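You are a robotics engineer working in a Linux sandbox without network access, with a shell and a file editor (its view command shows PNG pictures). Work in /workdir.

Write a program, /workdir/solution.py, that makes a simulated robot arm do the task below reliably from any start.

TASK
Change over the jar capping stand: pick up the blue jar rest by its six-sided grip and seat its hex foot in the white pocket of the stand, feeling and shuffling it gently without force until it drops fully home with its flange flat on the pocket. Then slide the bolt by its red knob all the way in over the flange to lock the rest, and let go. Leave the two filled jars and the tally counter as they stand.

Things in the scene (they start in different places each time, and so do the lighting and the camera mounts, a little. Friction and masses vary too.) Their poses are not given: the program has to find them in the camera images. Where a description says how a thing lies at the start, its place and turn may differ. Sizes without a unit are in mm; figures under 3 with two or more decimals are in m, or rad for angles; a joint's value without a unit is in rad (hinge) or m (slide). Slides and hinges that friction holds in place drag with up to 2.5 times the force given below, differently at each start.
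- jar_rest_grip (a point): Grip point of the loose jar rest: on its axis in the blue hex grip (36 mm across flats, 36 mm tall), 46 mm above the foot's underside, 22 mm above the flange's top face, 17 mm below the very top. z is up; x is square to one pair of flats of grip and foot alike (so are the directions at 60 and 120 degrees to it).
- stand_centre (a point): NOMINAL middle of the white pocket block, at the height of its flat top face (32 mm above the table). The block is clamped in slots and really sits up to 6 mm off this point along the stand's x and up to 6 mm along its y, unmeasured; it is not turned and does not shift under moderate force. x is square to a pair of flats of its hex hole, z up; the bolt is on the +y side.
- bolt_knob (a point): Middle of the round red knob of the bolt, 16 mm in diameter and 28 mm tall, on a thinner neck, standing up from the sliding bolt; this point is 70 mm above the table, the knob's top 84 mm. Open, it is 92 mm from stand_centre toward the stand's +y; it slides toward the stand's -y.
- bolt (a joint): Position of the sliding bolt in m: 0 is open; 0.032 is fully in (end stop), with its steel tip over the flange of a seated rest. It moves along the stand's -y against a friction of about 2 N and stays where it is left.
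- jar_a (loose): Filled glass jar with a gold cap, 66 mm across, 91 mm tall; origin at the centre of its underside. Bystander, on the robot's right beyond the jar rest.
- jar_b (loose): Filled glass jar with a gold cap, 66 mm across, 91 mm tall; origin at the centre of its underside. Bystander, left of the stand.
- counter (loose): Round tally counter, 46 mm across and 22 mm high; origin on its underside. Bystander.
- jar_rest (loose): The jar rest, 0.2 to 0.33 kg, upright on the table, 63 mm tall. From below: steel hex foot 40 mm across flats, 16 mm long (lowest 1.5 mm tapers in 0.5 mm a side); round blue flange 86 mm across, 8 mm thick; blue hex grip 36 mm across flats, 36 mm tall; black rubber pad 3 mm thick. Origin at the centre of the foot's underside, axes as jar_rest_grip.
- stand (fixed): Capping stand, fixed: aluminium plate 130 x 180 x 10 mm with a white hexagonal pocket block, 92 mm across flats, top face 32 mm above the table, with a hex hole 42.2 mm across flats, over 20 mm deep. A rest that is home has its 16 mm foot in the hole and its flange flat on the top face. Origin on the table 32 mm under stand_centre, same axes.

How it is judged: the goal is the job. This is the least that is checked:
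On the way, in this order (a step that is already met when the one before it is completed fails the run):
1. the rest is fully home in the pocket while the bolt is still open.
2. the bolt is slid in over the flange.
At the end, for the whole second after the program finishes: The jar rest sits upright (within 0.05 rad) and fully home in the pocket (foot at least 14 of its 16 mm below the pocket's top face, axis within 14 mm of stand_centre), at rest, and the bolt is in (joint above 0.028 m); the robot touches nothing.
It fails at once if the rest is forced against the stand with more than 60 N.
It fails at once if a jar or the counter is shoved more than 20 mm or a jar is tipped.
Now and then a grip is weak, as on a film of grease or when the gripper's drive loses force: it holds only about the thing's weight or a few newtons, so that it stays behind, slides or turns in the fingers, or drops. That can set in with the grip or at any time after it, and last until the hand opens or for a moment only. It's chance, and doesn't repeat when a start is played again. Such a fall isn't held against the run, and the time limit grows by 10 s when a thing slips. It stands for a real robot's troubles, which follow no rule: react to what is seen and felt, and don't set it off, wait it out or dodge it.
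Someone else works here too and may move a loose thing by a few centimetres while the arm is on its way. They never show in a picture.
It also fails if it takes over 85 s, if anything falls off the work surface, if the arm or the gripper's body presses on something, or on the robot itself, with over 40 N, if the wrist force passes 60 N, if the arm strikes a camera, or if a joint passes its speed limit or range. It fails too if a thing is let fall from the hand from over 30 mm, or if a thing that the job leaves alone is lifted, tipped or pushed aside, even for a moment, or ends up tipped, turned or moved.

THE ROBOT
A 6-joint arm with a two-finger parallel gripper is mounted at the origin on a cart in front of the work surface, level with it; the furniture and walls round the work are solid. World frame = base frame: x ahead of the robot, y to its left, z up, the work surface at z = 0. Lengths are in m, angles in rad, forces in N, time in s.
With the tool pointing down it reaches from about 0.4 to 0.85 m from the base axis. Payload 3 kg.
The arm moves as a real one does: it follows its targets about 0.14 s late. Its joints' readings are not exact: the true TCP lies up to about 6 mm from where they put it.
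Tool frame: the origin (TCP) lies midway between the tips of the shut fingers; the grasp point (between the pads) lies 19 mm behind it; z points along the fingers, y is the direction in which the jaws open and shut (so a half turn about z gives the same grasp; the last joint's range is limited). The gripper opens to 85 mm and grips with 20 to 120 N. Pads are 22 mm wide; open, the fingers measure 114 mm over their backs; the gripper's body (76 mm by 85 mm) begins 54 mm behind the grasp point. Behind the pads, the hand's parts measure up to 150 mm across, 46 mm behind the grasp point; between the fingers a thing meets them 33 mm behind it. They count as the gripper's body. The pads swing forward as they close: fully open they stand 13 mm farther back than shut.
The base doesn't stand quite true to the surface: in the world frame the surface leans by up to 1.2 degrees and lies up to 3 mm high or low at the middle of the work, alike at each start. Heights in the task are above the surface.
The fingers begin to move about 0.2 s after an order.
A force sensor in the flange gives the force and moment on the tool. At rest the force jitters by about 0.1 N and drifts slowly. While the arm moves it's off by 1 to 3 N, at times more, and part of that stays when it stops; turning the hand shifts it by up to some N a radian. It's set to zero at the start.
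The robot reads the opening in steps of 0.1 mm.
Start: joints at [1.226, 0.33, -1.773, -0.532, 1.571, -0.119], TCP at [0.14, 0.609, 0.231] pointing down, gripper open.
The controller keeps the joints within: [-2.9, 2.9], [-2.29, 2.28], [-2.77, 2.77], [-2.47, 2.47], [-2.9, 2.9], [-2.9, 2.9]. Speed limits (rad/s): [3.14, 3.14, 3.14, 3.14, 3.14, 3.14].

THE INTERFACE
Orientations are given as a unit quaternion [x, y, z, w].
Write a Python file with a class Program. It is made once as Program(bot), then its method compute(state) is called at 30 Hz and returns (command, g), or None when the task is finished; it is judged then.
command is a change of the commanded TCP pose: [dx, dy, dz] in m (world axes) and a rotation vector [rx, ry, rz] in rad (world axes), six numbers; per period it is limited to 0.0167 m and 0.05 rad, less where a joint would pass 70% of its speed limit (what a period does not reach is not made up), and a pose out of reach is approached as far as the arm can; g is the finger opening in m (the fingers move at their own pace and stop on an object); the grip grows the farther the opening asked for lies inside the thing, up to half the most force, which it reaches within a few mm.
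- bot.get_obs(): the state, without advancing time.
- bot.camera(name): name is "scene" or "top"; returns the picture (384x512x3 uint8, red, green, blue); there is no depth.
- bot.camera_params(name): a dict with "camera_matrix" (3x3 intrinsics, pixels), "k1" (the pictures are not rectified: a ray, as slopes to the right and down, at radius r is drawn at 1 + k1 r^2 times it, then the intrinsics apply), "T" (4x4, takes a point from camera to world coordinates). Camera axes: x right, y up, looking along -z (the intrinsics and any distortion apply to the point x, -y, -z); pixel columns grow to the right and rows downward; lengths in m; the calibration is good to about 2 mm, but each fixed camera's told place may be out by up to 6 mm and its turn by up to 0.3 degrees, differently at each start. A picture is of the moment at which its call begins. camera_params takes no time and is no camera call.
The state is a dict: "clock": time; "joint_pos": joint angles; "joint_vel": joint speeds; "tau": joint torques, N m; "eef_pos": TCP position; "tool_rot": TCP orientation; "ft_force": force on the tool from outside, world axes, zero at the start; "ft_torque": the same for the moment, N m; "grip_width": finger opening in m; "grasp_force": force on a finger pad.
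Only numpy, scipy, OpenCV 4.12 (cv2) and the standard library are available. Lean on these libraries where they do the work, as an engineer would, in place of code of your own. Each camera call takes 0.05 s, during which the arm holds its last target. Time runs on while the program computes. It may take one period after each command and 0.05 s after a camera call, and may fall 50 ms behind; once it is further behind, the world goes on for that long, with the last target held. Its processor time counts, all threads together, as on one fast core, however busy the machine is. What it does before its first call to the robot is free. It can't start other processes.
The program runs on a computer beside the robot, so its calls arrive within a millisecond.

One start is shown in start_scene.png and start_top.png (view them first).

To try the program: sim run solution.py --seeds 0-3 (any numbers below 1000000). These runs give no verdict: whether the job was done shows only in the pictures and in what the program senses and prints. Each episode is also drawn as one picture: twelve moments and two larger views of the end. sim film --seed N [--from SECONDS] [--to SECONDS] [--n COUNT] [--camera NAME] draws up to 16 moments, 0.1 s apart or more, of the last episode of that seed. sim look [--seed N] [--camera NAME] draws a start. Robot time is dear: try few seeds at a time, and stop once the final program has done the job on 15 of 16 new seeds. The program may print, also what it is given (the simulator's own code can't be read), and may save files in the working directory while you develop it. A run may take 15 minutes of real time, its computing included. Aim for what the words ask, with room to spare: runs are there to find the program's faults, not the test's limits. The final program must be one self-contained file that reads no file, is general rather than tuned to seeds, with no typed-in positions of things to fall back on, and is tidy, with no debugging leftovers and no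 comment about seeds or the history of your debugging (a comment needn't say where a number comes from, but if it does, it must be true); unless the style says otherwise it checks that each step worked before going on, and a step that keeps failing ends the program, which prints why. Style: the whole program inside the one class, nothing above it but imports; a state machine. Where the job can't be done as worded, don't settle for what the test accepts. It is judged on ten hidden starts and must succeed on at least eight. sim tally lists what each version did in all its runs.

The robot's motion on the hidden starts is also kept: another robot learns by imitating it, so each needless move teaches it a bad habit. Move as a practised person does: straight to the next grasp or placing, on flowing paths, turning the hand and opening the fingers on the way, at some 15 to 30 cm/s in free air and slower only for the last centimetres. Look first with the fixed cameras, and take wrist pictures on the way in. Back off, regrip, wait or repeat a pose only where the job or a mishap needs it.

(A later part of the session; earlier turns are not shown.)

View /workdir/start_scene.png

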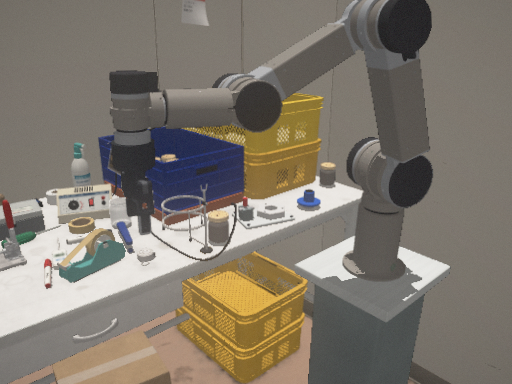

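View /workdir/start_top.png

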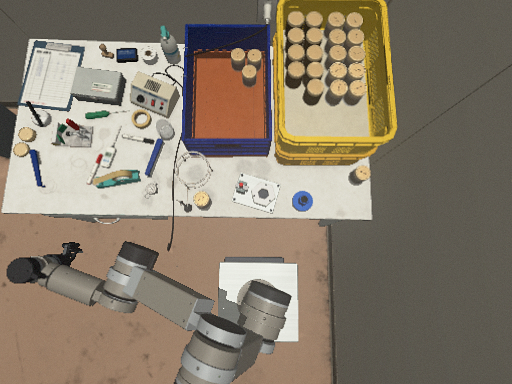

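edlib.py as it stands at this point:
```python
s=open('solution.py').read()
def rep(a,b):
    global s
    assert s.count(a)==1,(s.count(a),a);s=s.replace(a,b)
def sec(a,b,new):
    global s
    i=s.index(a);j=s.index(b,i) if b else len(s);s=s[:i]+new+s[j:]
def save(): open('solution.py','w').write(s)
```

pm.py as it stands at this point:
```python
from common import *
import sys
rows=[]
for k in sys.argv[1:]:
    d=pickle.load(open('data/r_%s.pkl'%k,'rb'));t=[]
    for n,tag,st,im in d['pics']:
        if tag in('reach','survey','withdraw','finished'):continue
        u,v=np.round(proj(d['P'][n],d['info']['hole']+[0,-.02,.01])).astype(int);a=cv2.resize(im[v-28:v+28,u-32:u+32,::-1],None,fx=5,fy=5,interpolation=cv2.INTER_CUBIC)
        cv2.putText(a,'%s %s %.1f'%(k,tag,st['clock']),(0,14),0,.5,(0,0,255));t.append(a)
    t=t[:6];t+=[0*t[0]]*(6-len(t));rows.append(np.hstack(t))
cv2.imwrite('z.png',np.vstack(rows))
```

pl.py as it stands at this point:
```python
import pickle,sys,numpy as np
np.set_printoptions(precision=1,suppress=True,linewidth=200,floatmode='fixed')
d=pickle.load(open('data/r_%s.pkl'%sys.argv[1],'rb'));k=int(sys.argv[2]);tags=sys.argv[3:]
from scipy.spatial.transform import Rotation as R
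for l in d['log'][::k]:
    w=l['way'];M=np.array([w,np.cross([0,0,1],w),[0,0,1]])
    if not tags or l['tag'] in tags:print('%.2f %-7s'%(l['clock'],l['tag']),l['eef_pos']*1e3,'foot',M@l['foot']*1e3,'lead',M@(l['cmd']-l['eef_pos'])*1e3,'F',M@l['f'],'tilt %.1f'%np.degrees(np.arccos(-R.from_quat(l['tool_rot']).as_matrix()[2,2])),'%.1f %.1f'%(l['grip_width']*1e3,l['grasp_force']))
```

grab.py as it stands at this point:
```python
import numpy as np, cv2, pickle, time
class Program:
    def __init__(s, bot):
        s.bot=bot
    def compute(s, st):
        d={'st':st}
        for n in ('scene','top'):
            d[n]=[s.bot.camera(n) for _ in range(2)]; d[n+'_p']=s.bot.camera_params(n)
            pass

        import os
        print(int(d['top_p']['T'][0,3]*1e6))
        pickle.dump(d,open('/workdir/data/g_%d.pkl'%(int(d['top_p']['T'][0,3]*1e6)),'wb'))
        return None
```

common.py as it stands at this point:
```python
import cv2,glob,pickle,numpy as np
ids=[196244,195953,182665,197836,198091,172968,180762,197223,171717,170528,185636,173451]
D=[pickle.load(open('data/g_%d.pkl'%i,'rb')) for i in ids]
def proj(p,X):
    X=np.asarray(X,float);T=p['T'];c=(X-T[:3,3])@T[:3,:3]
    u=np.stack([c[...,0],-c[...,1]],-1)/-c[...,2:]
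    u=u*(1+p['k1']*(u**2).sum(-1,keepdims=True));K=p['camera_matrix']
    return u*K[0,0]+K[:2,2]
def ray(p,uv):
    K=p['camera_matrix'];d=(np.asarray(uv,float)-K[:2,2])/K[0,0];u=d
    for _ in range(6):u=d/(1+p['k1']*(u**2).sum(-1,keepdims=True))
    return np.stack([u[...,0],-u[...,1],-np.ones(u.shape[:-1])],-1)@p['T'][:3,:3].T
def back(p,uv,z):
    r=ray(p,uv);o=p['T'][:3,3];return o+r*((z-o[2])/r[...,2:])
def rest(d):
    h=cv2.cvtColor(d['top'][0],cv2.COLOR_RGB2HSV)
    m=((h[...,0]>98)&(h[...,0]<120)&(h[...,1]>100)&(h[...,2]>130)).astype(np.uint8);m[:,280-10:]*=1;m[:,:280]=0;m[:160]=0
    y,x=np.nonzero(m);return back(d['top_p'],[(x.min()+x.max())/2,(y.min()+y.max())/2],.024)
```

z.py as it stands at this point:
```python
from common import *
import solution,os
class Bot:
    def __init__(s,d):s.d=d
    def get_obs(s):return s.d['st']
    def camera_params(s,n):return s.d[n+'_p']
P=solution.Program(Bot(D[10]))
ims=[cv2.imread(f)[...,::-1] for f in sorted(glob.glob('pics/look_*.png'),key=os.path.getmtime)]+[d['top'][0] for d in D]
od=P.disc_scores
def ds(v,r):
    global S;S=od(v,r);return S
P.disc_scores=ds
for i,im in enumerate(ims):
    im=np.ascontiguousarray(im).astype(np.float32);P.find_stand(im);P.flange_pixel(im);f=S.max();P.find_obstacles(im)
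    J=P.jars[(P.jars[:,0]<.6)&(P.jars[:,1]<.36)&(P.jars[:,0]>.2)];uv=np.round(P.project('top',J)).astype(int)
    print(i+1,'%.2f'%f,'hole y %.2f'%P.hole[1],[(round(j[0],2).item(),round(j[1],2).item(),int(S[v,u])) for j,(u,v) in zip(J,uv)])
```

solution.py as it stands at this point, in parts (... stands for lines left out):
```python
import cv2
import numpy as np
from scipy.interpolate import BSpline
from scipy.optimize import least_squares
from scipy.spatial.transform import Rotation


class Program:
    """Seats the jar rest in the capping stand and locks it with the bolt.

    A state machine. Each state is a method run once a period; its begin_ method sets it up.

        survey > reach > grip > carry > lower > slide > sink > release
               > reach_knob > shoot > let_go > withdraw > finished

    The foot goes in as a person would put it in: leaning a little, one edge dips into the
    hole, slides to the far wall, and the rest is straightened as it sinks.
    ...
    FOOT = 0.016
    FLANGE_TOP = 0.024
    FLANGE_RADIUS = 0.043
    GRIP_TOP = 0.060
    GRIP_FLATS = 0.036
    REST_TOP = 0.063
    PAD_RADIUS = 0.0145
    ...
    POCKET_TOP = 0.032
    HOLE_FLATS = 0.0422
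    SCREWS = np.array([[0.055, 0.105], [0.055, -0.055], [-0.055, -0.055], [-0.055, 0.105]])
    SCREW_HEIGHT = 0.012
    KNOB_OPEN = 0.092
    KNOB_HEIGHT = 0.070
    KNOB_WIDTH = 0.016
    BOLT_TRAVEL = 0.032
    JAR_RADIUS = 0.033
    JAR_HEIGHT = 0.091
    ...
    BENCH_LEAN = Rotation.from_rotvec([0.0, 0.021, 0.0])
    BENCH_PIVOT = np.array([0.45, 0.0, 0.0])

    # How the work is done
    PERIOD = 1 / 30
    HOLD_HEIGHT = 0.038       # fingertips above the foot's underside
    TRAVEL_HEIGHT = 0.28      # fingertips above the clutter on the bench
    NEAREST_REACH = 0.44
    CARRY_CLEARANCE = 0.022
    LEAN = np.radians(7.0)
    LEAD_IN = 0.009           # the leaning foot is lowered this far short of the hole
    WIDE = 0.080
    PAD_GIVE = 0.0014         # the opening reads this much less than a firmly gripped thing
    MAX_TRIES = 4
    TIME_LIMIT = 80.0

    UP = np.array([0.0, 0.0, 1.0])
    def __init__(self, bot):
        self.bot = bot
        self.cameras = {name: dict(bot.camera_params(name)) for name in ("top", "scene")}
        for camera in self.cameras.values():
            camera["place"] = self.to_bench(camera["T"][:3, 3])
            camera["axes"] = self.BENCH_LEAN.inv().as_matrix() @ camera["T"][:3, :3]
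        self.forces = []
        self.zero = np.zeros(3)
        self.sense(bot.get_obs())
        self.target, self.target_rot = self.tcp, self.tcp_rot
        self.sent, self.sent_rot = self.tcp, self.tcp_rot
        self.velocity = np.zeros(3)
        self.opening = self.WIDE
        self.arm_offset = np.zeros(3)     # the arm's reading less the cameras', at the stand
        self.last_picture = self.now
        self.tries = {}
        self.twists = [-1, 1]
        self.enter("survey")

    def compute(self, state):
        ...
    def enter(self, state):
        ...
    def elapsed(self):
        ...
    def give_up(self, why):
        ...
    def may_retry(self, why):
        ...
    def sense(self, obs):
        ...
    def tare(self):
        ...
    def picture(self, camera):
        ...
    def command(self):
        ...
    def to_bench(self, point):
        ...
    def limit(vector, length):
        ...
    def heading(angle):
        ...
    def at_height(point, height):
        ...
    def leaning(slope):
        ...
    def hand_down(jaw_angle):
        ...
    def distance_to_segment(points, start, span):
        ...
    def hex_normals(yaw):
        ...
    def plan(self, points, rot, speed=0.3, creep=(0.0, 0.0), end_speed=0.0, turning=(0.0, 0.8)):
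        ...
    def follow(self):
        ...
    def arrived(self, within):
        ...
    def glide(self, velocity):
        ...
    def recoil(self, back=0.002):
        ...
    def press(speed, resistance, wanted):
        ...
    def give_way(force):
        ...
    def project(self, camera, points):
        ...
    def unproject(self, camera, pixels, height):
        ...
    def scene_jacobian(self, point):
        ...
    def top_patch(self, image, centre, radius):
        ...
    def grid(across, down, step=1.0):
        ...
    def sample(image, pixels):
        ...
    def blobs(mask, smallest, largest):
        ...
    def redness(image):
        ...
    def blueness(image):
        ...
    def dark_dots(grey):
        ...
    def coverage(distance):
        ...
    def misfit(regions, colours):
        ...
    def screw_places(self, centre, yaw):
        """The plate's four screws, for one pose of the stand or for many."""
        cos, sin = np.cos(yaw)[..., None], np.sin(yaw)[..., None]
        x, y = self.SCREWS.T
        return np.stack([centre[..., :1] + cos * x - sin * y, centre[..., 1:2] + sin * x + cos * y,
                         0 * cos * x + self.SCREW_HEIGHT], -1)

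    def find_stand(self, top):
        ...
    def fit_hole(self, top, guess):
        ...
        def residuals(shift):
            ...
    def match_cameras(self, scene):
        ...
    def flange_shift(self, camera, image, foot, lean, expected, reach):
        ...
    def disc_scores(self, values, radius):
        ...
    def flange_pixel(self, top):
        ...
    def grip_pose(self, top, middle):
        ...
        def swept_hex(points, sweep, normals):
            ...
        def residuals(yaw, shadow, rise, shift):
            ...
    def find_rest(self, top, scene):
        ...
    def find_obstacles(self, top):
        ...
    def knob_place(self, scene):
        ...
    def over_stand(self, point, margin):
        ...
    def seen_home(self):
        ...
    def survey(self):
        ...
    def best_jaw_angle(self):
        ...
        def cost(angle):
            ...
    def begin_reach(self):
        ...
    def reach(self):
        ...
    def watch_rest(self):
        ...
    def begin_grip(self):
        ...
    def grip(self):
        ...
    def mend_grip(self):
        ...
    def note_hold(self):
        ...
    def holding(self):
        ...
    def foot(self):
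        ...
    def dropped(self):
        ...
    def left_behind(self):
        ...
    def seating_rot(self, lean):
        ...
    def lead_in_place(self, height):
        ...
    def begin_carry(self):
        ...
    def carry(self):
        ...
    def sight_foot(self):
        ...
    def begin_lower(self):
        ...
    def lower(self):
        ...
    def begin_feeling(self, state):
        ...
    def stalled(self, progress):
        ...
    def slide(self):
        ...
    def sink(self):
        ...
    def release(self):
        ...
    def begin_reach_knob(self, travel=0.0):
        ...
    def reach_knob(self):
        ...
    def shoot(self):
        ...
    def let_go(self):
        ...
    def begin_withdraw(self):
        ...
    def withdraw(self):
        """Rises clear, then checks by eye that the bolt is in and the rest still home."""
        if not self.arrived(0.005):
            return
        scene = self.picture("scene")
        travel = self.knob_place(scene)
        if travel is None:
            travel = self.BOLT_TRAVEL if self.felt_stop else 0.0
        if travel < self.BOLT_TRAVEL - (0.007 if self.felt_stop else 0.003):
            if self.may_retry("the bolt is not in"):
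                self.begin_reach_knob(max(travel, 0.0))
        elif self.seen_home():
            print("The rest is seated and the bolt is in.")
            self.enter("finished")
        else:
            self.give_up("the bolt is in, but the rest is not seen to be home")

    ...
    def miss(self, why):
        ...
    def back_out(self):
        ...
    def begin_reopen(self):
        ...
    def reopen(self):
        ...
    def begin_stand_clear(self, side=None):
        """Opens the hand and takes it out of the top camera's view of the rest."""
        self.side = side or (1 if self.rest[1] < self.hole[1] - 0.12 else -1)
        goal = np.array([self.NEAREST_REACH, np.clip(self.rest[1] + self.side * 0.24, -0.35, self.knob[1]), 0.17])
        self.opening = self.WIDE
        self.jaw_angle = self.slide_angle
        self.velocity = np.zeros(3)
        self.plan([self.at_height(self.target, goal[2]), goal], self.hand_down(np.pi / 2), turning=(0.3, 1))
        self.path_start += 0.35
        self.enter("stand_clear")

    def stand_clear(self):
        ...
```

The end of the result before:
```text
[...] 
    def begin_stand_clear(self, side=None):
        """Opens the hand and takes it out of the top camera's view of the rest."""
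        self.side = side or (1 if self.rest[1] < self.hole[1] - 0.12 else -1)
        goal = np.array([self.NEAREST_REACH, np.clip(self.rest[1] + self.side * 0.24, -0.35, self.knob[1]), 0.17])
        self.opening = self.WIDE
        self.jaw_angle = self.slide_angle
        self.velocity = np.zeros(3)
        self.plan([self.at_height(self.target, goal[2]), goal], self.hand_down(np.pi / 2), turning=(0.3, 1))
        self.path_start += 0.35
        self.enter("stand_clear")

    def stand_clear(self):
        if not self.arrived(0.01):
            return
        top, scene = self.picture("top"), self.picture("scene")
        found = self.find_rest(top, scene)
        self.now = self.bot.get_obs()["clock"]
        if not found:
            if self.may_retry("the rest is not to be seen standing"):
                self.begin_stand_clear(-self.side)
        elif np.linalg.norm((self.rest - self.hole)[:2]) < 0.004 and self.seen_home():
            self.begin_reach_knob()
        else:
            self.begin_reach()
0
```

```bash
cd /workdir; cat > ed7.py <<'E'
from edlib import *
rep("    CARRY_CLEARANCE = 0.022\n","    SIDE_ROOM = (-0.35, 0.12)  # the range of y in which the hand may stand aside\n    CARRY_CLEARANCE = 0.022\n")
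rep("(1 if self.rest[1] < self.hole[1] - 0.12 else -1)","(1 if self.rest[1] < np.mean(self.SIDE_ROOM) else -1)")
rep("0.24, -0.35, self.knob[1])","0.24, *self.SIDE_ROOM)")
rep("Each state is a method run once a period; its begin_ method sets it up.","Each state is a method run once a period; the begin_ methods lead into them.")
rep('''        scene = self.picture("scene")
        travel = self.knob_place(scene)
''','''        travel = self.knob_place(self.picture("scene"))
''')
rep("0 * cos * x + self.SCREW_HEIGHT]","np.full_like(cos * x, self.SCREW_HEIGHT)]")
rep("        self.twists = [-1, 1]\n","        self.twists = [-1, 1]             # the ways still to try if the hex is gripped askew\n")
save()
E
python3 ed7.py; sed -n 338,668p solution.py; sim run solution.py --seeds 200-207
```

```text
                    continue
                shifts, turns = self.grid(0.006, 0.006, 0.0015), np.linspace(-0.14, 0.14, 15)
                yaws = np.repeat(np.arctan2(-span[0], span[1]) + turns, len(shifts))
                centres = (knob[:2] + np.tile(shifts, (len(turns), 1))
                           + self.KNOB_OPEN * np.c_[np.sin(yaws), -np.cos(yaws)])
                pixels = self.project("top", self.screw_places(centres, yaws))
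                scores = np.sqrt(self.sample(dots, pixels)).sum(axis=1)
                if scores.max() > best_score:
                    best_score, best = scores.max(), (pixels[scores.argmax()], hole)
        if best is None:
            return False
        pixels, hole = best
        around = self.grid(1, 1)
        for _ in range(3):
            weights = self.sample(dots, pixels[:, None] + around)
            pixels = pixels + weights @ around / weights.sum(axis=1, keepdims=True)
        screws = self.unproject("top", pixels, self.SCREW_HEIGHT)
        model = self.screw_places(np.zeros(2), 0.0)
        turn = Rotation.align_vectors(screws - screws.mean(axis=0), model - model.mean(axis=0))[0]
        self.stand_yaw = turn.as_rotvec()[2]
        self.stand_centre = screws.mean(axis=0) - turn.apply(model.mean(axis=0))
        self.bolt_way = self.heading(self.stand_yaw - np.pi / 2)
        self.knob = self.at_height(self.stand_centre - self.KNOB_OPEN * self.bolt_way, self.KNOB_HEIGHT)
        self.hole = self.fit_hole(top, hole)
        return True

    def fit_hole(self, top, guess):
        offsets, colours = self.top_patch(top, guess, 0.031)
        normals = self.hex_normals(self.stand_yaw)

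        def residuals(shift):
            dark = self.coverage(((offsets - shift) @ normals).max(axis=1) - self.HOLE_FLATS / 2)
            return self.misfit(np.c_[dark, 1 - dark], colours.mean(axis=1))

        return guess + np.r_[least_squares(residuals, [0, 0], x_scale=0.001, loss="soft_l1", f_scale=8).x, 0]

    def match_cameras(self, scene):
        """The pixel shift between where the scene camera sees the stand and where it should."""
        grey = scene.mean(axis=2)
        shifts = self.grid(8, 8, 0.25)[:, None]
        rim = np.array([self.heading(a) for a in np.linspace(0, 2 * np.pi, 36, endpoint=False)])
        rim /= (rim[:, :2] @ self.hex_normals(self.stand_yaw)).max(axis=1, keepdims=True)
        inner, outer = (self.sample(grey, self.project("scene", self.hole + radius * rim) + shifts)
                        for radius in (0.016, 0.028))
        screws = self.project("scene", self.screw_places(self.stand_centre, self.stand_yaw))
        scores = (100 * ((outer - inner) / (outer + inner + 1)).mean(axis=1)
                  + np.sqrt(self.sample(self.dark_dots(grey), screws + shifts)).sum(axis=1))
        weights = np.exp(2 * (scores - scores.max()))
        return weights @ shifts[:, 0] / weights.sum()

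    def flange_shift(self, camera, image, foot, lean, expected, reach):
        """How many pixels the flange's outline lies off that of a rest with its foot at foot.

        Looks within reach pixels of the expected shift; None if too little of it shows.
        """
        angles = np.linspace(0, 2 * np.pi, 120, endpoint=False)
        ring = self.FLANGE_RADIUS * np.c_[np.cos(angles), np.sin(angles), 0 * angles]
        rims = foot + lean.apply(np.r_[ring + self.FOOT * self.UP, ring + self.FLANGE_TOP * self.UP])
        hull = cv2.convexHull(self.project(camera, rims).astype(np.float32))[:, 0]
        hull = np.r_[hull, hull[:1]]
        run = np.r_[0, np.cumsum(np.linalg.norm(np.diff(hull, axis=0), axis=1))]
        stations = np.linspace(0, run[-1], 60, endpoint=False)
        outline = np.stack([np.interp(stations, run, axis) for axis in hull.T], 1)
        normals = (np.roll(outline, -1, 0) - np.roll(outline, 1, 0))[:, ::-1] * [1, -1]
        normals /= np.linalg.norm(normals, axis=1, keepdims=True)

        blue = self.blueness(image)
        mask = np.clip((blue - 10) / 40, 0, 1)
        shifts = expected + self.grid(*reach)[:, None]
        scores = (self.sample(mask, outline + shifts - 1.3 * normals)
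                  - self.sample(mask, outline + shifts + 1.3 * normals)).mean(axis=1)
        shift = shifts[scores.argmax(), 0]

        # This mix of the channels is much the same on lit and on shaded blue.
        tone = 0.3 * image[..., 2] - image[..., 0]
        for _ in range(8):
            across = outline + shift + np.array([-1.2, 0, 1.2])[:, None, None] * normals
            blue_in, _, blue_out = self.sample(blue, across)
            inner, edge, outer = self.sample(tone, across)
            errors = 1.5 * (edge - (inner + outer) / 2) / np.maximum(inner - outer, 1)
            usable = (blue_in > 30) & (blue_out < 0.5 * blue_in) & (inner - outer > 25)
            weights = usable / (1 + (errors / 0.35) ** 2)
            support = (normals * weights[:, None]).T @ normals
            shift = shift + np.linalg.solve(support + 0.5 * np.eye(2), normals.T @ (weights * errors))
        return shift if scores.max() > 0.4 and np.linalg.eigvalsh(support)[0] > 2.0 else None

    def disc_scores(self, values, radius):
        """For each pixel of the top picture, how a disc of this real radius stands out there."""
        camera = self.cameras["top"]
        radius *= camera["camera_matrix"][0, 0] / np.linalg.norm(camera["place"] - self.hole)
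        rings = np.linalg.norm(self.grid(15, 15), axis=1).reshape(31, 31) - radius
        inner, outer = np.abs(rings + 2) < 1, np.abs(rings - 2) < 1
        return cv2.filter2D(values, -1, inner / inner.sum() - outer / outer.sum())

    def flange_pixel(self, top):
        """The middle of the blue flange in the top picture, or None."""
        scores = self.disc_scores(np.clip((self.blueness(top) - 10) / 40, 0, 1), self.FLANGE_RADIUS)
        _, score, _, pixel = cv2.minMaxLoc(scores)
        if score < 0.7:
            return None
        middle = self.unproject("top", pixel, self.FLANGE_TOP)
        shift = self.flange_shift("top", top, self.at_height(middle, 0), Rotation.identity(), 0, (2, 2))
        return None if shift is None else pixel + shift

    def grip_pose(self, top, middle):
        """Fits a drawing of the hex grip, its pad and its shadow to the top picture.

        middle is the centre of the flange's top face. Gives the flats' yaw and the axis's slope.
        """
        offsets, colours = self.top_patch(top, middle, 0.037)
        sight = self.cameras["top"]["place"] - middle
        parallax = -sight[:2] / sight[2]
        tall, taller = self.GRIP_TOP - self.FLANGE_TOP, self.REST_TOP - self.FLANGE_TOP
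        black = colours[:, 2] - colours[:, 0] < 15
        if black.sum() < 12:
            return None
        rise = np.median(offsets[black], axis=0) / taller

        def swept_hex(points, sweep, normals):
            way = sweep / (np.linalg.norm(sweep) + 1e-9)
            ends = (points @ normals - np.maximum(sweep @ normals, 0)[..., None, :]).max(axis=-1)
            half_width = np.abs(way @ normals).max(axis=-1)[..., None] * self.GRIP_FLATS / np.sqrt(3)
            return self.coverage(np.maximum(ends - self.GRIP_FLATS / 2,
                                            np.abs(points @ [-way[1], way[0]]) - half_width))

        def residuals(yaw, shadow, rise, shift):
            points, normals = offsets - shift, self.hex_normals(yaw)
            pad = self.coverage(self.distance_to_segment(points, tall * rise, (taller - tall) * rise)
                                - self.PAD_RADIUS)
            face = self.coverage(((points - tall * rise) @ normals).max(axis=-1) - self.GRIP_FLATS / 2)
            body = swept_hex(points, tall * rise, normals)
            sides = np.maximum(body - face, 0)
            shade = np.maximum(swept_hex(points, shadow, normals) - body, 0)
            across = points @ [-rise[1], rise[0]] / 0.005
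            regions = np.broadcast_arrays(pad, sides, sides * across, shade, 1.0)
            return self.misfit(np.stack(regions, -1), colours[:, 1:])

        yaws = np.radians(np.arange(0, 60, 5))
        shadows = [length * self.heading(a)[:2] for length in (0.006, 0.014, 0.026, 0.045)
                   for a in np.radians(np.arange(0, 360, 30))]
        costs = np.array([(residuals(yaws, shadow, rise, 0) ** 2).sum(axis=(1, 2)) for shadow in shadows])
        i, j = np.unravel_index(costs.argmin(), costs.shape)
        fit = least_squares(lambda x: residuals(x[0], x[1:3], x[3:5], x[5:]).ravel(),
                            np.r_[yaws[j], shadows[i], rise, 0, 0], max_nfev=12,
                            x_scale=[0.05, 0.002, 0.002, 0.02, 0.02, 0.001, 0.001]).x
        return fit[0], fit[3:5] - parallax

    def find_rest(self, top, scene):
        """Finds the rest's foot, yaw and lean; it may stand on the table or on the stand."""
        pixel = self.flange_pixel(top)
        if pixel is None:
            return False
        middle = self.unproject("top", pixel, self.FLANGE_TOP)
        pose = self.grip_pose(top, middle)
        if pose is None:
            return False
        self.rest_yaw, slope = pose
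        raised = self.over_stand(middle, 0.03)
        self.rest_lean = self.leaning(slope if raised and np.linalg.norm(slope) > 0.08 else (0, 0))
        stem = self.rest_lean.apply(self.FLANGE_TOP * self.UP)
        shift = self.flange_shift("scene", scene, middle - stem, self.rest_lean, self.scene_shift,
                                  (5, 15 if raised else 4))
        self.watched = self.rest_matched = shift is not None
        self.rest_shift = shift if self.watched and not raised else self.scene_shift
        if raised:
            rise = self.POCKET_TOP
            if self.watched:
                climb = (self.unproject("top", pixel, self.FLANGE_TOP + 0.01) - middle) / 0.01
                rise = (shift - self.scene_shift)[1] / (self.scene_jacobian(middle) @ climb)[1]
            middle = self.unproject("top", pixel, self.FLANGE_TOP + max(rise, 0.0))
        self.rest = middle - stem
        self.rest_doubt = 0.001
        return True

    def find_obstacles(self, top):
        """The outline on the table of the tall yellow crates, and the jars by their gold caps."""
        red, green, blue = cv2.split(top)
        yellow = (green - blue > 35) & (red > green - 8)
        outlines = cv2.findContours(yellow.astype(np.uint8), cv2.RETR_EXTERNAL, cv2.CHAIN_APPROX_NONE)[0]
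        crates = [outline for outline in outlines if cv2.contourArea(outline) > 1500]
        self.crates = np.concatenate([np.empty((0, 3))] + [self.unproject("top", c[:, 0], 0.0) for c in crates])
        gold = np.clip(green - blue, 0, 50) * (red > green - 8)
        crate_area = cv2.fillPoly(np.zeros(gold.shape, np.uint8), crates, 1)
        gold[(crate_area > 0) & (blue < 0.5 * red)] = 0
        scores = self.disc_scores(gold, self.JAR_RADIUS)
        peaks = (scores > 24) & (scores == cv2.dilate(scores, np.ones((13, 13))))
        self.jars = np.array([self.unproject("top", pixel, self.JAR_HEIGHT)
                              for pixel in self.blobs(peaks, 1, 20)]).reshape(-1, 3)

    def knob_place(self, scene):
        """How far in the scene camera sees the knob along the bolt's way, or None."""
        travels = np.arange(-0.006, self.BOLT_TRAVEL + 0.0065, 0.0005)
        side = np.cross(self.UP, self.knob - self.cameras["scene"]["place"])
        face = self.grid(0.007, 0.010, 0.002) @ np.array([side / np.linalg.norm(side), self.UP])
        pixels = self.project("scene", self.knob + travels[:, None, None] * self.bolt_way + face)
        red = np.clip((self.redness(scene) - 0.35 * scene[..., 0]) / 20, 0, 1)
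        scores = self.sample(red, pixels + self.scene_shift).mean(axis=1)
        return travels[scores > 0.9 * scores.max()].mean() if scores.max() > 0.2 else None

    def over_stand(self, point, margin):
        local = Rotation.from_euler("z", -self.stand_yaw).apply(point - self.stand_centre)[:2]
        reach = self.SCREWS.max(axis=0) - self.SCREWS.mean(axis=0) + 0.01 + margin
        return bool(np.all(np.abs(local - self.SCREWS.mean(axis=0)) < reach))

    def seen_home(self):
        """Whether the scene camera sees the flange down on the pocket."""
        shift = self.flange_shift("scene", self.picture("scene"), self.hole - self.FOOT * self.UP,
                                  Rotation.identity(), self.scene_shift, (4, 7))
        if shift is None:
            return False
        aside, above = (shift - self.scene_shift) / self.scene_jacobian(self.hole)[1, 2]
        return abs(aside) < 0.006 and abs(above) < 0.004

    # ------------------------------------------------------------------ states: picking up

    def survey(self):
        top, scene = self.picture("top"), self.picture("scene")
        if not self.find_stand(top):
            self.may_retry("the stand is not to be seen")
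            return
        self.scene_shift = self.match_cameras(scene)
        if not self.find_rest(top, scene):
            self.may_retry("the rest is not to be seen")
            return
        self.find_obstacles(top)
        # The foot slides toward the flat that faces the scene camera, so that the error
        # across the slide, which matters most, is the one that this camera sees best.
        self.slide_angle = self.jaw_angle = self.stand_yaw + 2 * np.pi / 3
        self.slide_way = self.heading(self.slide_angle)
        self.now = self.bot.get_obs()["clock"]
        self.begin_reach()

    def best_jaw_angle(self):
        """Of the grip's three pairs of flats, one with room for the hand and little turning."""
        def cost(angle):
            way = self.heading(angle)
            knuckles, fingers = ((self.rest - half * way, 2 * half * way) for half in (0.056, 0.048))
            room = min(self.distance_to_segment(self.crates, *knuckles).min(initial=1) - 0.027,
                       self.distance_to_segment(self.jars, *fingers).min(initial=1) - 0.016 - self.JAR_RADIUS,
                       self.distance_to_segment(self.knob, *fingers) - 0.016 - self.KNOB_WIDTH)
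            return abs(angle - self.jaw_angle) + 150 * max(0.0, 0.022 - room)

        nearest = self.slide_angle + (self.rest_yaw - self.slide_angle + np.pi / 6) % (np.pi / 3) - np.pi / 6
        return min(nearest + np.array([-1, 0, 1]) * np.pi / 3, key=cost)

    def begin_reach(self):
        axis = self.rest_lean.apply(self.UP)
        goal = self.rest + self.arm_offset + self.HOLD_HEIGHT * axis
        distance = np.linalg.norm((goal - self.target)[:2])
        points = []
        if distance > 0.5:
            for share in np.linspace(0.2, 1 - 0.27 / distance, 3):
                point = (self.target + share * (goal - self.target))[:2]
                points.append(self.at_height(point * max(1, self.NEAREST_REACH / np.linalg.norm(point)),
                                             self.TRAVEL_HEIGHT))
        headroom = np.clip(self.target[2] - goal[2] - 0.03, 0.03, 0.13)
        points += [goal + headroom * axis, goal + 0.4 * headroom * axis, goal]
        self.jaw_angle = self.best_jaw_angle()
        self.plan(points, self.rest_lean * self.hand_down(self.jaw_angle),
                  creep=(0.02, 0.05 if self.watched else 0.02), turning=(0, 0.8 if distance > 0.2 else 0.5))
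        self.opening = self.WIDE
        self.enter("reach")

    def reach(self):
        """Flies to the rest, watching it on the way in, in case it is moved."""
        above = self.tcp[2] - self.rest[2] - self.REST_TOP > 0.015
        near = np.linalg.norm(self.tcp - self.rest) < 0.2
        if near and above and self.now - self.last_picture > 0.2 and self.watch_rest():
            self.begin_reach()
        if above:
            self.tare()
        elif self.force[2] > 5:
            self.recoil()
            if self.may_retry("a finger landed on something"):
                self.begin_stand_clear()
            return
        if self.arrived(0.005):
            self.begin_grip()

    def watch_rest(self):
        """Looks at the rest from the side; true if it has moved or gone out of sight."""
        shift = self.flange_shift("scene", self.picture("scene"), self.rest, self.rest_lean,
                                  self.rest_shift, (18, 8))
        was_watched, self.watched = self.watched, shift is not None
        if not self.watched:
            return was_watched
        jacobian = self.scene_jacobian(self.rest + self.FLANGE_TOP * self.UP)
        move = np.linalg.solve(jacobian[:, :2], shift - self.rest_shift)
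        if np.linalg.norm(move) < (0.005 if self.rest_matched else 0.012):
            return False
        self.rest = self.rest + np.r_[move, 0]
        self.rest_doubt = 0.003 if self.rest_matched else 0.008
        return True

    def begin_grip(self):
        self.hemmed_in = self.over_stand(self.rest, 0.03)
        self.opening = self.GRIP_FLATS + (0.026 if self.hemmed_in else -0.012)
        self.enter("grip")

    def grip(self):
        """Closes on the hex; the opening tells whether the pads lie on its flats.

        A rest that lies on the stand may not be free to move, so there the fingers close
        slowly and the hand gives way.
        """
        if self.hemmed_in:
            self.glide(self.give_way(self.force))
            if self.opening > self.GRIP_FLATS - 0.012:
                self.opening -= 0.02 * self.PERIOD
                self.since = self.now - 0.4
        on_flats = self.holding() and self.width < self.GRIP_FLATS - 0.0004
        if self.elapsed() > 0.45 and on_flats and self.squeeze > 45:
            if not self.hemmed_in and np.linalg.norm(self.tcp - self.sent) > 0.0025:
                self.sent = self.target = self.tcp    # the arm has fallen short of a command
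            self.note_hold()
            self.begin_carry()
        elif self.elapsed() > 0.9:
            self.mend_grip()

    def mend_grip(self):
        """Regrips on the spot if the grip is only weak or askew; otherwise takes a new look."""
        if self.holding() and self.squeeze <= 45 and self.width < self.GRIP_FLATS + 0.001:
            if self.may_retry("the grip is weak"):
                self.begin_reopen()
        elif self.may_retry("the fingers did not close on the flats"):
            if self.holding() and self.twists and not self.hemmed_in:
                # The opening tells how far askew the hex is, but not which way.
                corners = self.GRIP_FLATS / np.cos(np.pi / 6)
                askew = np.pi / 6 - np.arccos(min(1.0, (self.width + self.PAD_GIVE) / corners))
                self.rest_yaw = self.jaw_angle = self.jaw_angle + self.twists.pop() * askew
                self.begin_reopen()
seed 200: ran (19.71 s, 0.11 s of it while the program computed)
  peaks (forces smoothed over 0.04 s; joint_speed as a share of its limit): {'wrist_N': 12.28, 'joint_speed': 0.46}
  printed:
    The rest is seated and the bolt is in.
seed 201: ran (17.68 s, 0.08 s of it while the program computed)
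  peaks (forces smoothed over 0.04 s; joint_speed as a share of its limit): {'wrist_N': 20.47, 'joint_speed': 0.46}
  printed:
    The rest is seated and the bolt is in.
seed 202: ran (18.46 s, 0.09 s of it while the program computed)
  peaks (forces smoothed over 0.04 s; joint_speed as a share of its limit): {'wrist_N': 25.77, 'joint_speed': 0.46}
  printed:
    The rest is seated and the bolt is in.
seed 203: ran (18.31 s, 0.09 s of it while the program computed)
  peaks (forces smoothed over 0.04 s; joint_speed as a share of its limit): {'wrist_N': 24.1, 'joint_speed': 0.45}; upsets: ['jar_rest was moved 23 mm at 3.7 s']
  printed:
    The rest is seated and the bolt is in.
seed 204: ran (17.49 s, 0.11 s of it while the program computed)
  peaks (forces smoothed over 0.04 s; joint_speed as a share of its limit): {'wrist_N': 20.21, 'joint_speed': 0.46}
  printed:
    The rest is seated and the bolt is in.
seed 205: ran (59.7 s, 0.22 s of it while the program computed)
  peaks (forces smoothed over 0.04 s; joint_speed as a share of its limit): {'wrist_N': 35.85, 'joint_speed': 0.28}; upsets: ['jar_rest was moved 21 mm at 4.0 s']
  printed:
    12.2 s: the foot did not find the hole; trying again
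    16.9 s: the foot did not find the hole; trying again
    30.9 s: the foot did not go home; trying again
    38.3 s: the foot did not go home; trying again
    51.5 s: the foot did not go home; trying again
    Stopped: the foot did not go home, 4 times
seed 206: ran (17.95 s, 0.1 s of it while the program computed)
  peaks (forces smoothed over 0.04 s; joint_speed as a share of its limit): {'wrist_N': 22.8, 'joint_speed': 0.46}; upsets: ['jar_rest was moved 22 mm at 3.7 s']
  printed:
    The rest is seated and the bolt is in.
seed 207: ran (17.92 s, 0.1 s of it while the program computed)
  peaks (forces smoothed over 0.04 s; joint_speed as a share of its limit): {'wrist_N': 17.75, 'joint_speed': 0.46}; upsets: ['jar_rest was moved 16 mm at 3.3 s']
  printed:
    The rest is seated and the bolt is in.
seed 200 drawn, picture: /workdir/pics/film_61_200.png
seed 201 drawn, picture: /workdir/pics/film_61_201.png
seed 202 drawn, picture: /workdir/pics/film_61_202.png
seed 203 drawn, picture: /workdir/pics/film_61_203.png
seed 204 drawn, picture: /workdir/pics/film_61_204.png
seed 205 drawn, picture: /workdir/pics/film_61_205.png
seed 206 drawn, picture: /workdir/pics/film_61_206.png
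seed 207 drawn, picture: /workdir/pics/film_61_207.png
8 run
```

```bash
cd /workdir; cat solution.py dbg.txt > dev.py; sim run dev.py --seeds 205 | tee o.txt; k=$(grep -oE '^ +[0-9]{6} survey' o.txt | grep -oE '[0-9]{6}'); echo $k; python3 pm.py $k; python3 pl.py $k 6 grip carry lower slide sink back_out| cut -c1-170 | head -90
```

View /workdir/pics/film_61_205.png

View /workdir/z.png

```text
seed 205: stopped at 51.83 s: the force at the wrist passed 60 N (51.83 s, 0.21 s of it while the program computed)
  peaks (forces smoothed over 0.04 s; joint_speed as a share of its limit): {'wrist_N': 61.6, 'joint_speed': 0.3}; upsets: ['jar_rest was moved 21 mm at 4.0 s']
  printed:
    7.0 s: the rest slipped out of the fingers; trying again
    found rel hole [ -69.  -358.6    0. ] lean [0. 0. 0.] yaw rel -7 False
    21.7 s: the foot did not go home; trying again
    29.8 s: the foot did not go home; trying again
    found rel hole [ 0.3 -0.7 19.3] lean [0. 0. 0.] yaw rel -2 True
    43.6 s: the foot did not go home; trying again
    Stopped: the foot did not go home, 4 times
seed 205 drawn, picture: /workdir/pics/film_62_205.png
1 run

Traceback (most recent call last):
  File "/workdir/pm.py", line 11, in <module>
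    cv2.imwrite('z.png',np.vstack(rows))
                        ~~~~~~~~~^^^^^^
ValueError: need at least one array to concatenate
Traceback (most recent call last):
  File "/workdir/pl.py", line 3, in <module>
    d=pickle.load(open('data/r_%s.pkl'%sys.argv[1],'rb'));k=int(sys.argv[2]);tags=sys.argv[3:]
                  ~~~~^^^^^^^^^^^^^^^^^^^^^^^^^^^^^^^^^^
FileNotFoundError: [Errno 2] No such file or directory: 'data/r_6.pkl'
```

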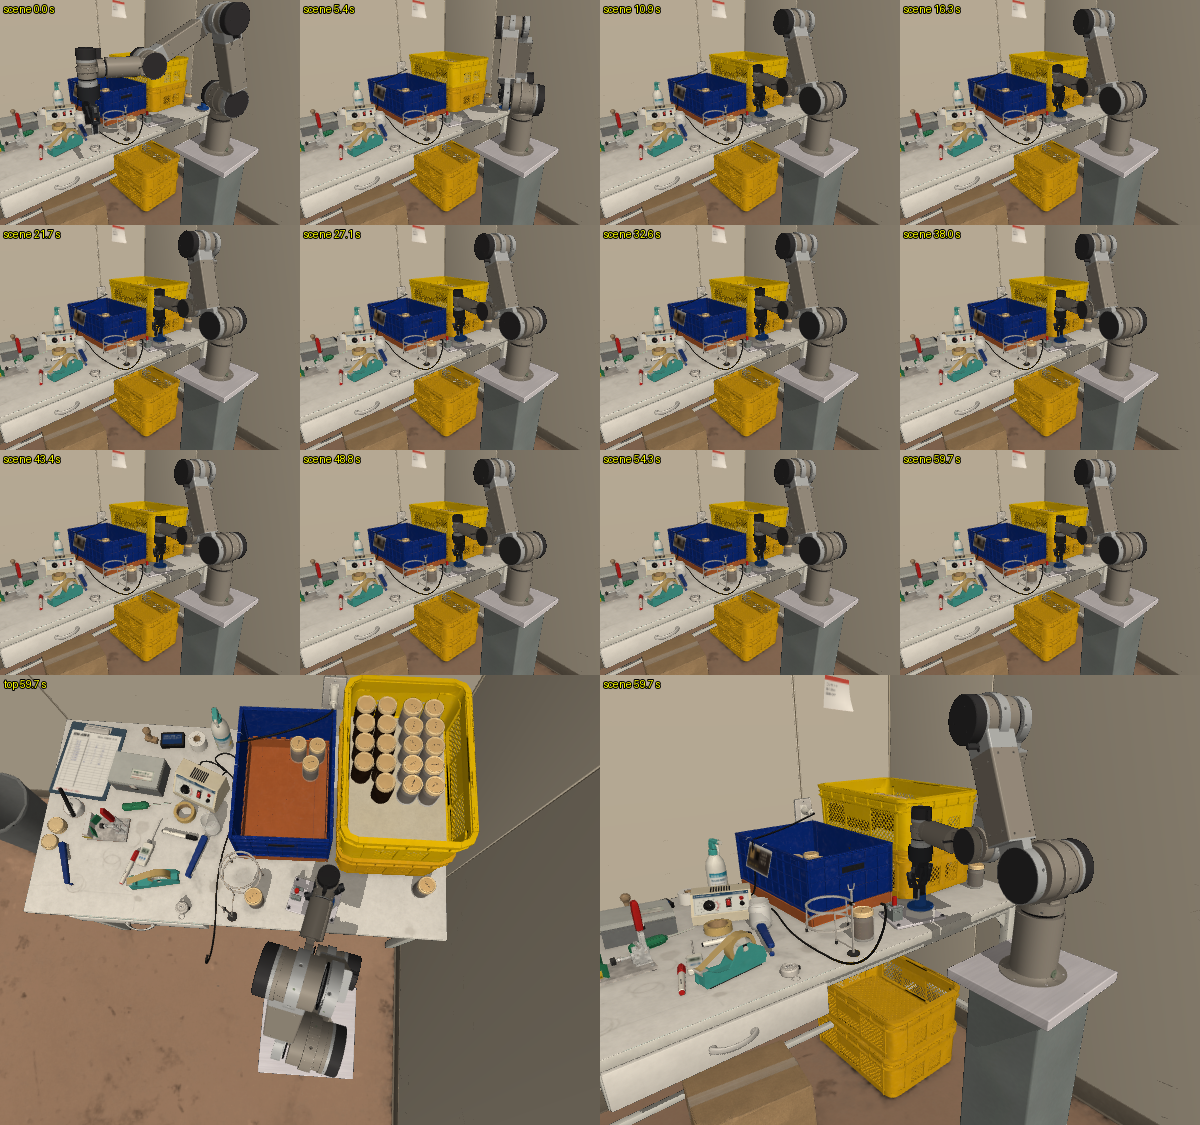

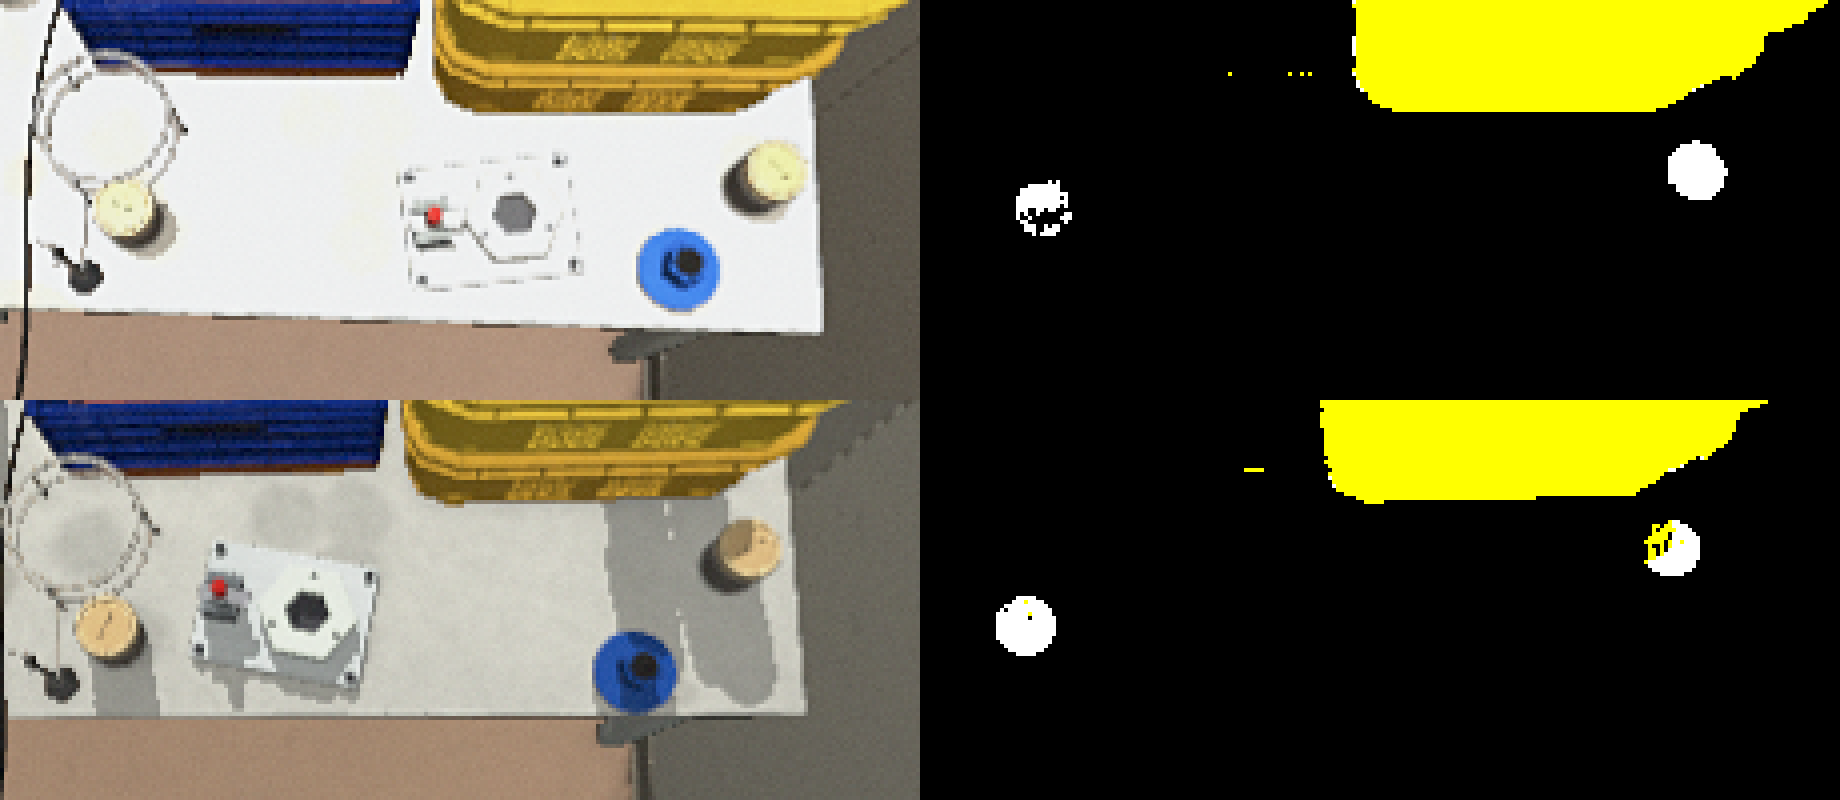

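```bash
cd /workdir; sim run grab.py --seeds 205 | tail -2; ls -t data | head -1; cat > z.py <<'E'
from common import *
import solution,os,sys
class Bot:
    def __init__(s,d):s.d=d
    def get_obs(s):return s.d['st']
    def camera_params(s,n):return s.d[n+'_p']
    def camera(s,n):return s.d[n][0]
f=max(glob.glob('data/g_*.pkl'),key=os.path.getmtime);d=pickle.load(open(f,'rb'))
P=solution.Program(Bot(d));P.compute(d['st']);print(P.scene_shift,P.rest_shift,P.watched,P.hole,P.rest,P.stand_yaw)
t=[]
for n,sh in(('scene',P.scene_shift),('top',0)):
    c=P.project(n,P.hole)+sh;u,v=np.round(c).astype(int);a=cv2.resize(d[n][0][v-24:v+24,u-34:u+30,::-1],None,fx=15,fy=15,interpolation=cv2.INTER_NEAREST)
    hx=np.array([P.hole+.02436*P.heading(P.stand_yaw+np.pi/6+k*np.pi/3) for k in range(6)])
    for q in P.project(n,np.r_[hx,P.screw_places(P.stand_centre,P.stand_yaw)])+sh: cv2.drawMarker(a,tuple(((q-[u-34,v-24]+.5)*15).astype(int).tolist()),(0,255,0),0,14)
    t.append(a)
cv2.imwrite('z.png',np.hstack(t))
E
python3 z.py
```

View /workdir/z.png

```text
    173440
1 run
g_173440.pkl
[ 0.48964871 -0.34446314] [-0.4304182  -0.49824487] True [ 0.44094355 -0.02121771  0.032     ] [ 3.72312253e-01 -3.84753354e-01  2.08166817e-17] -0.21610485778351426
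```

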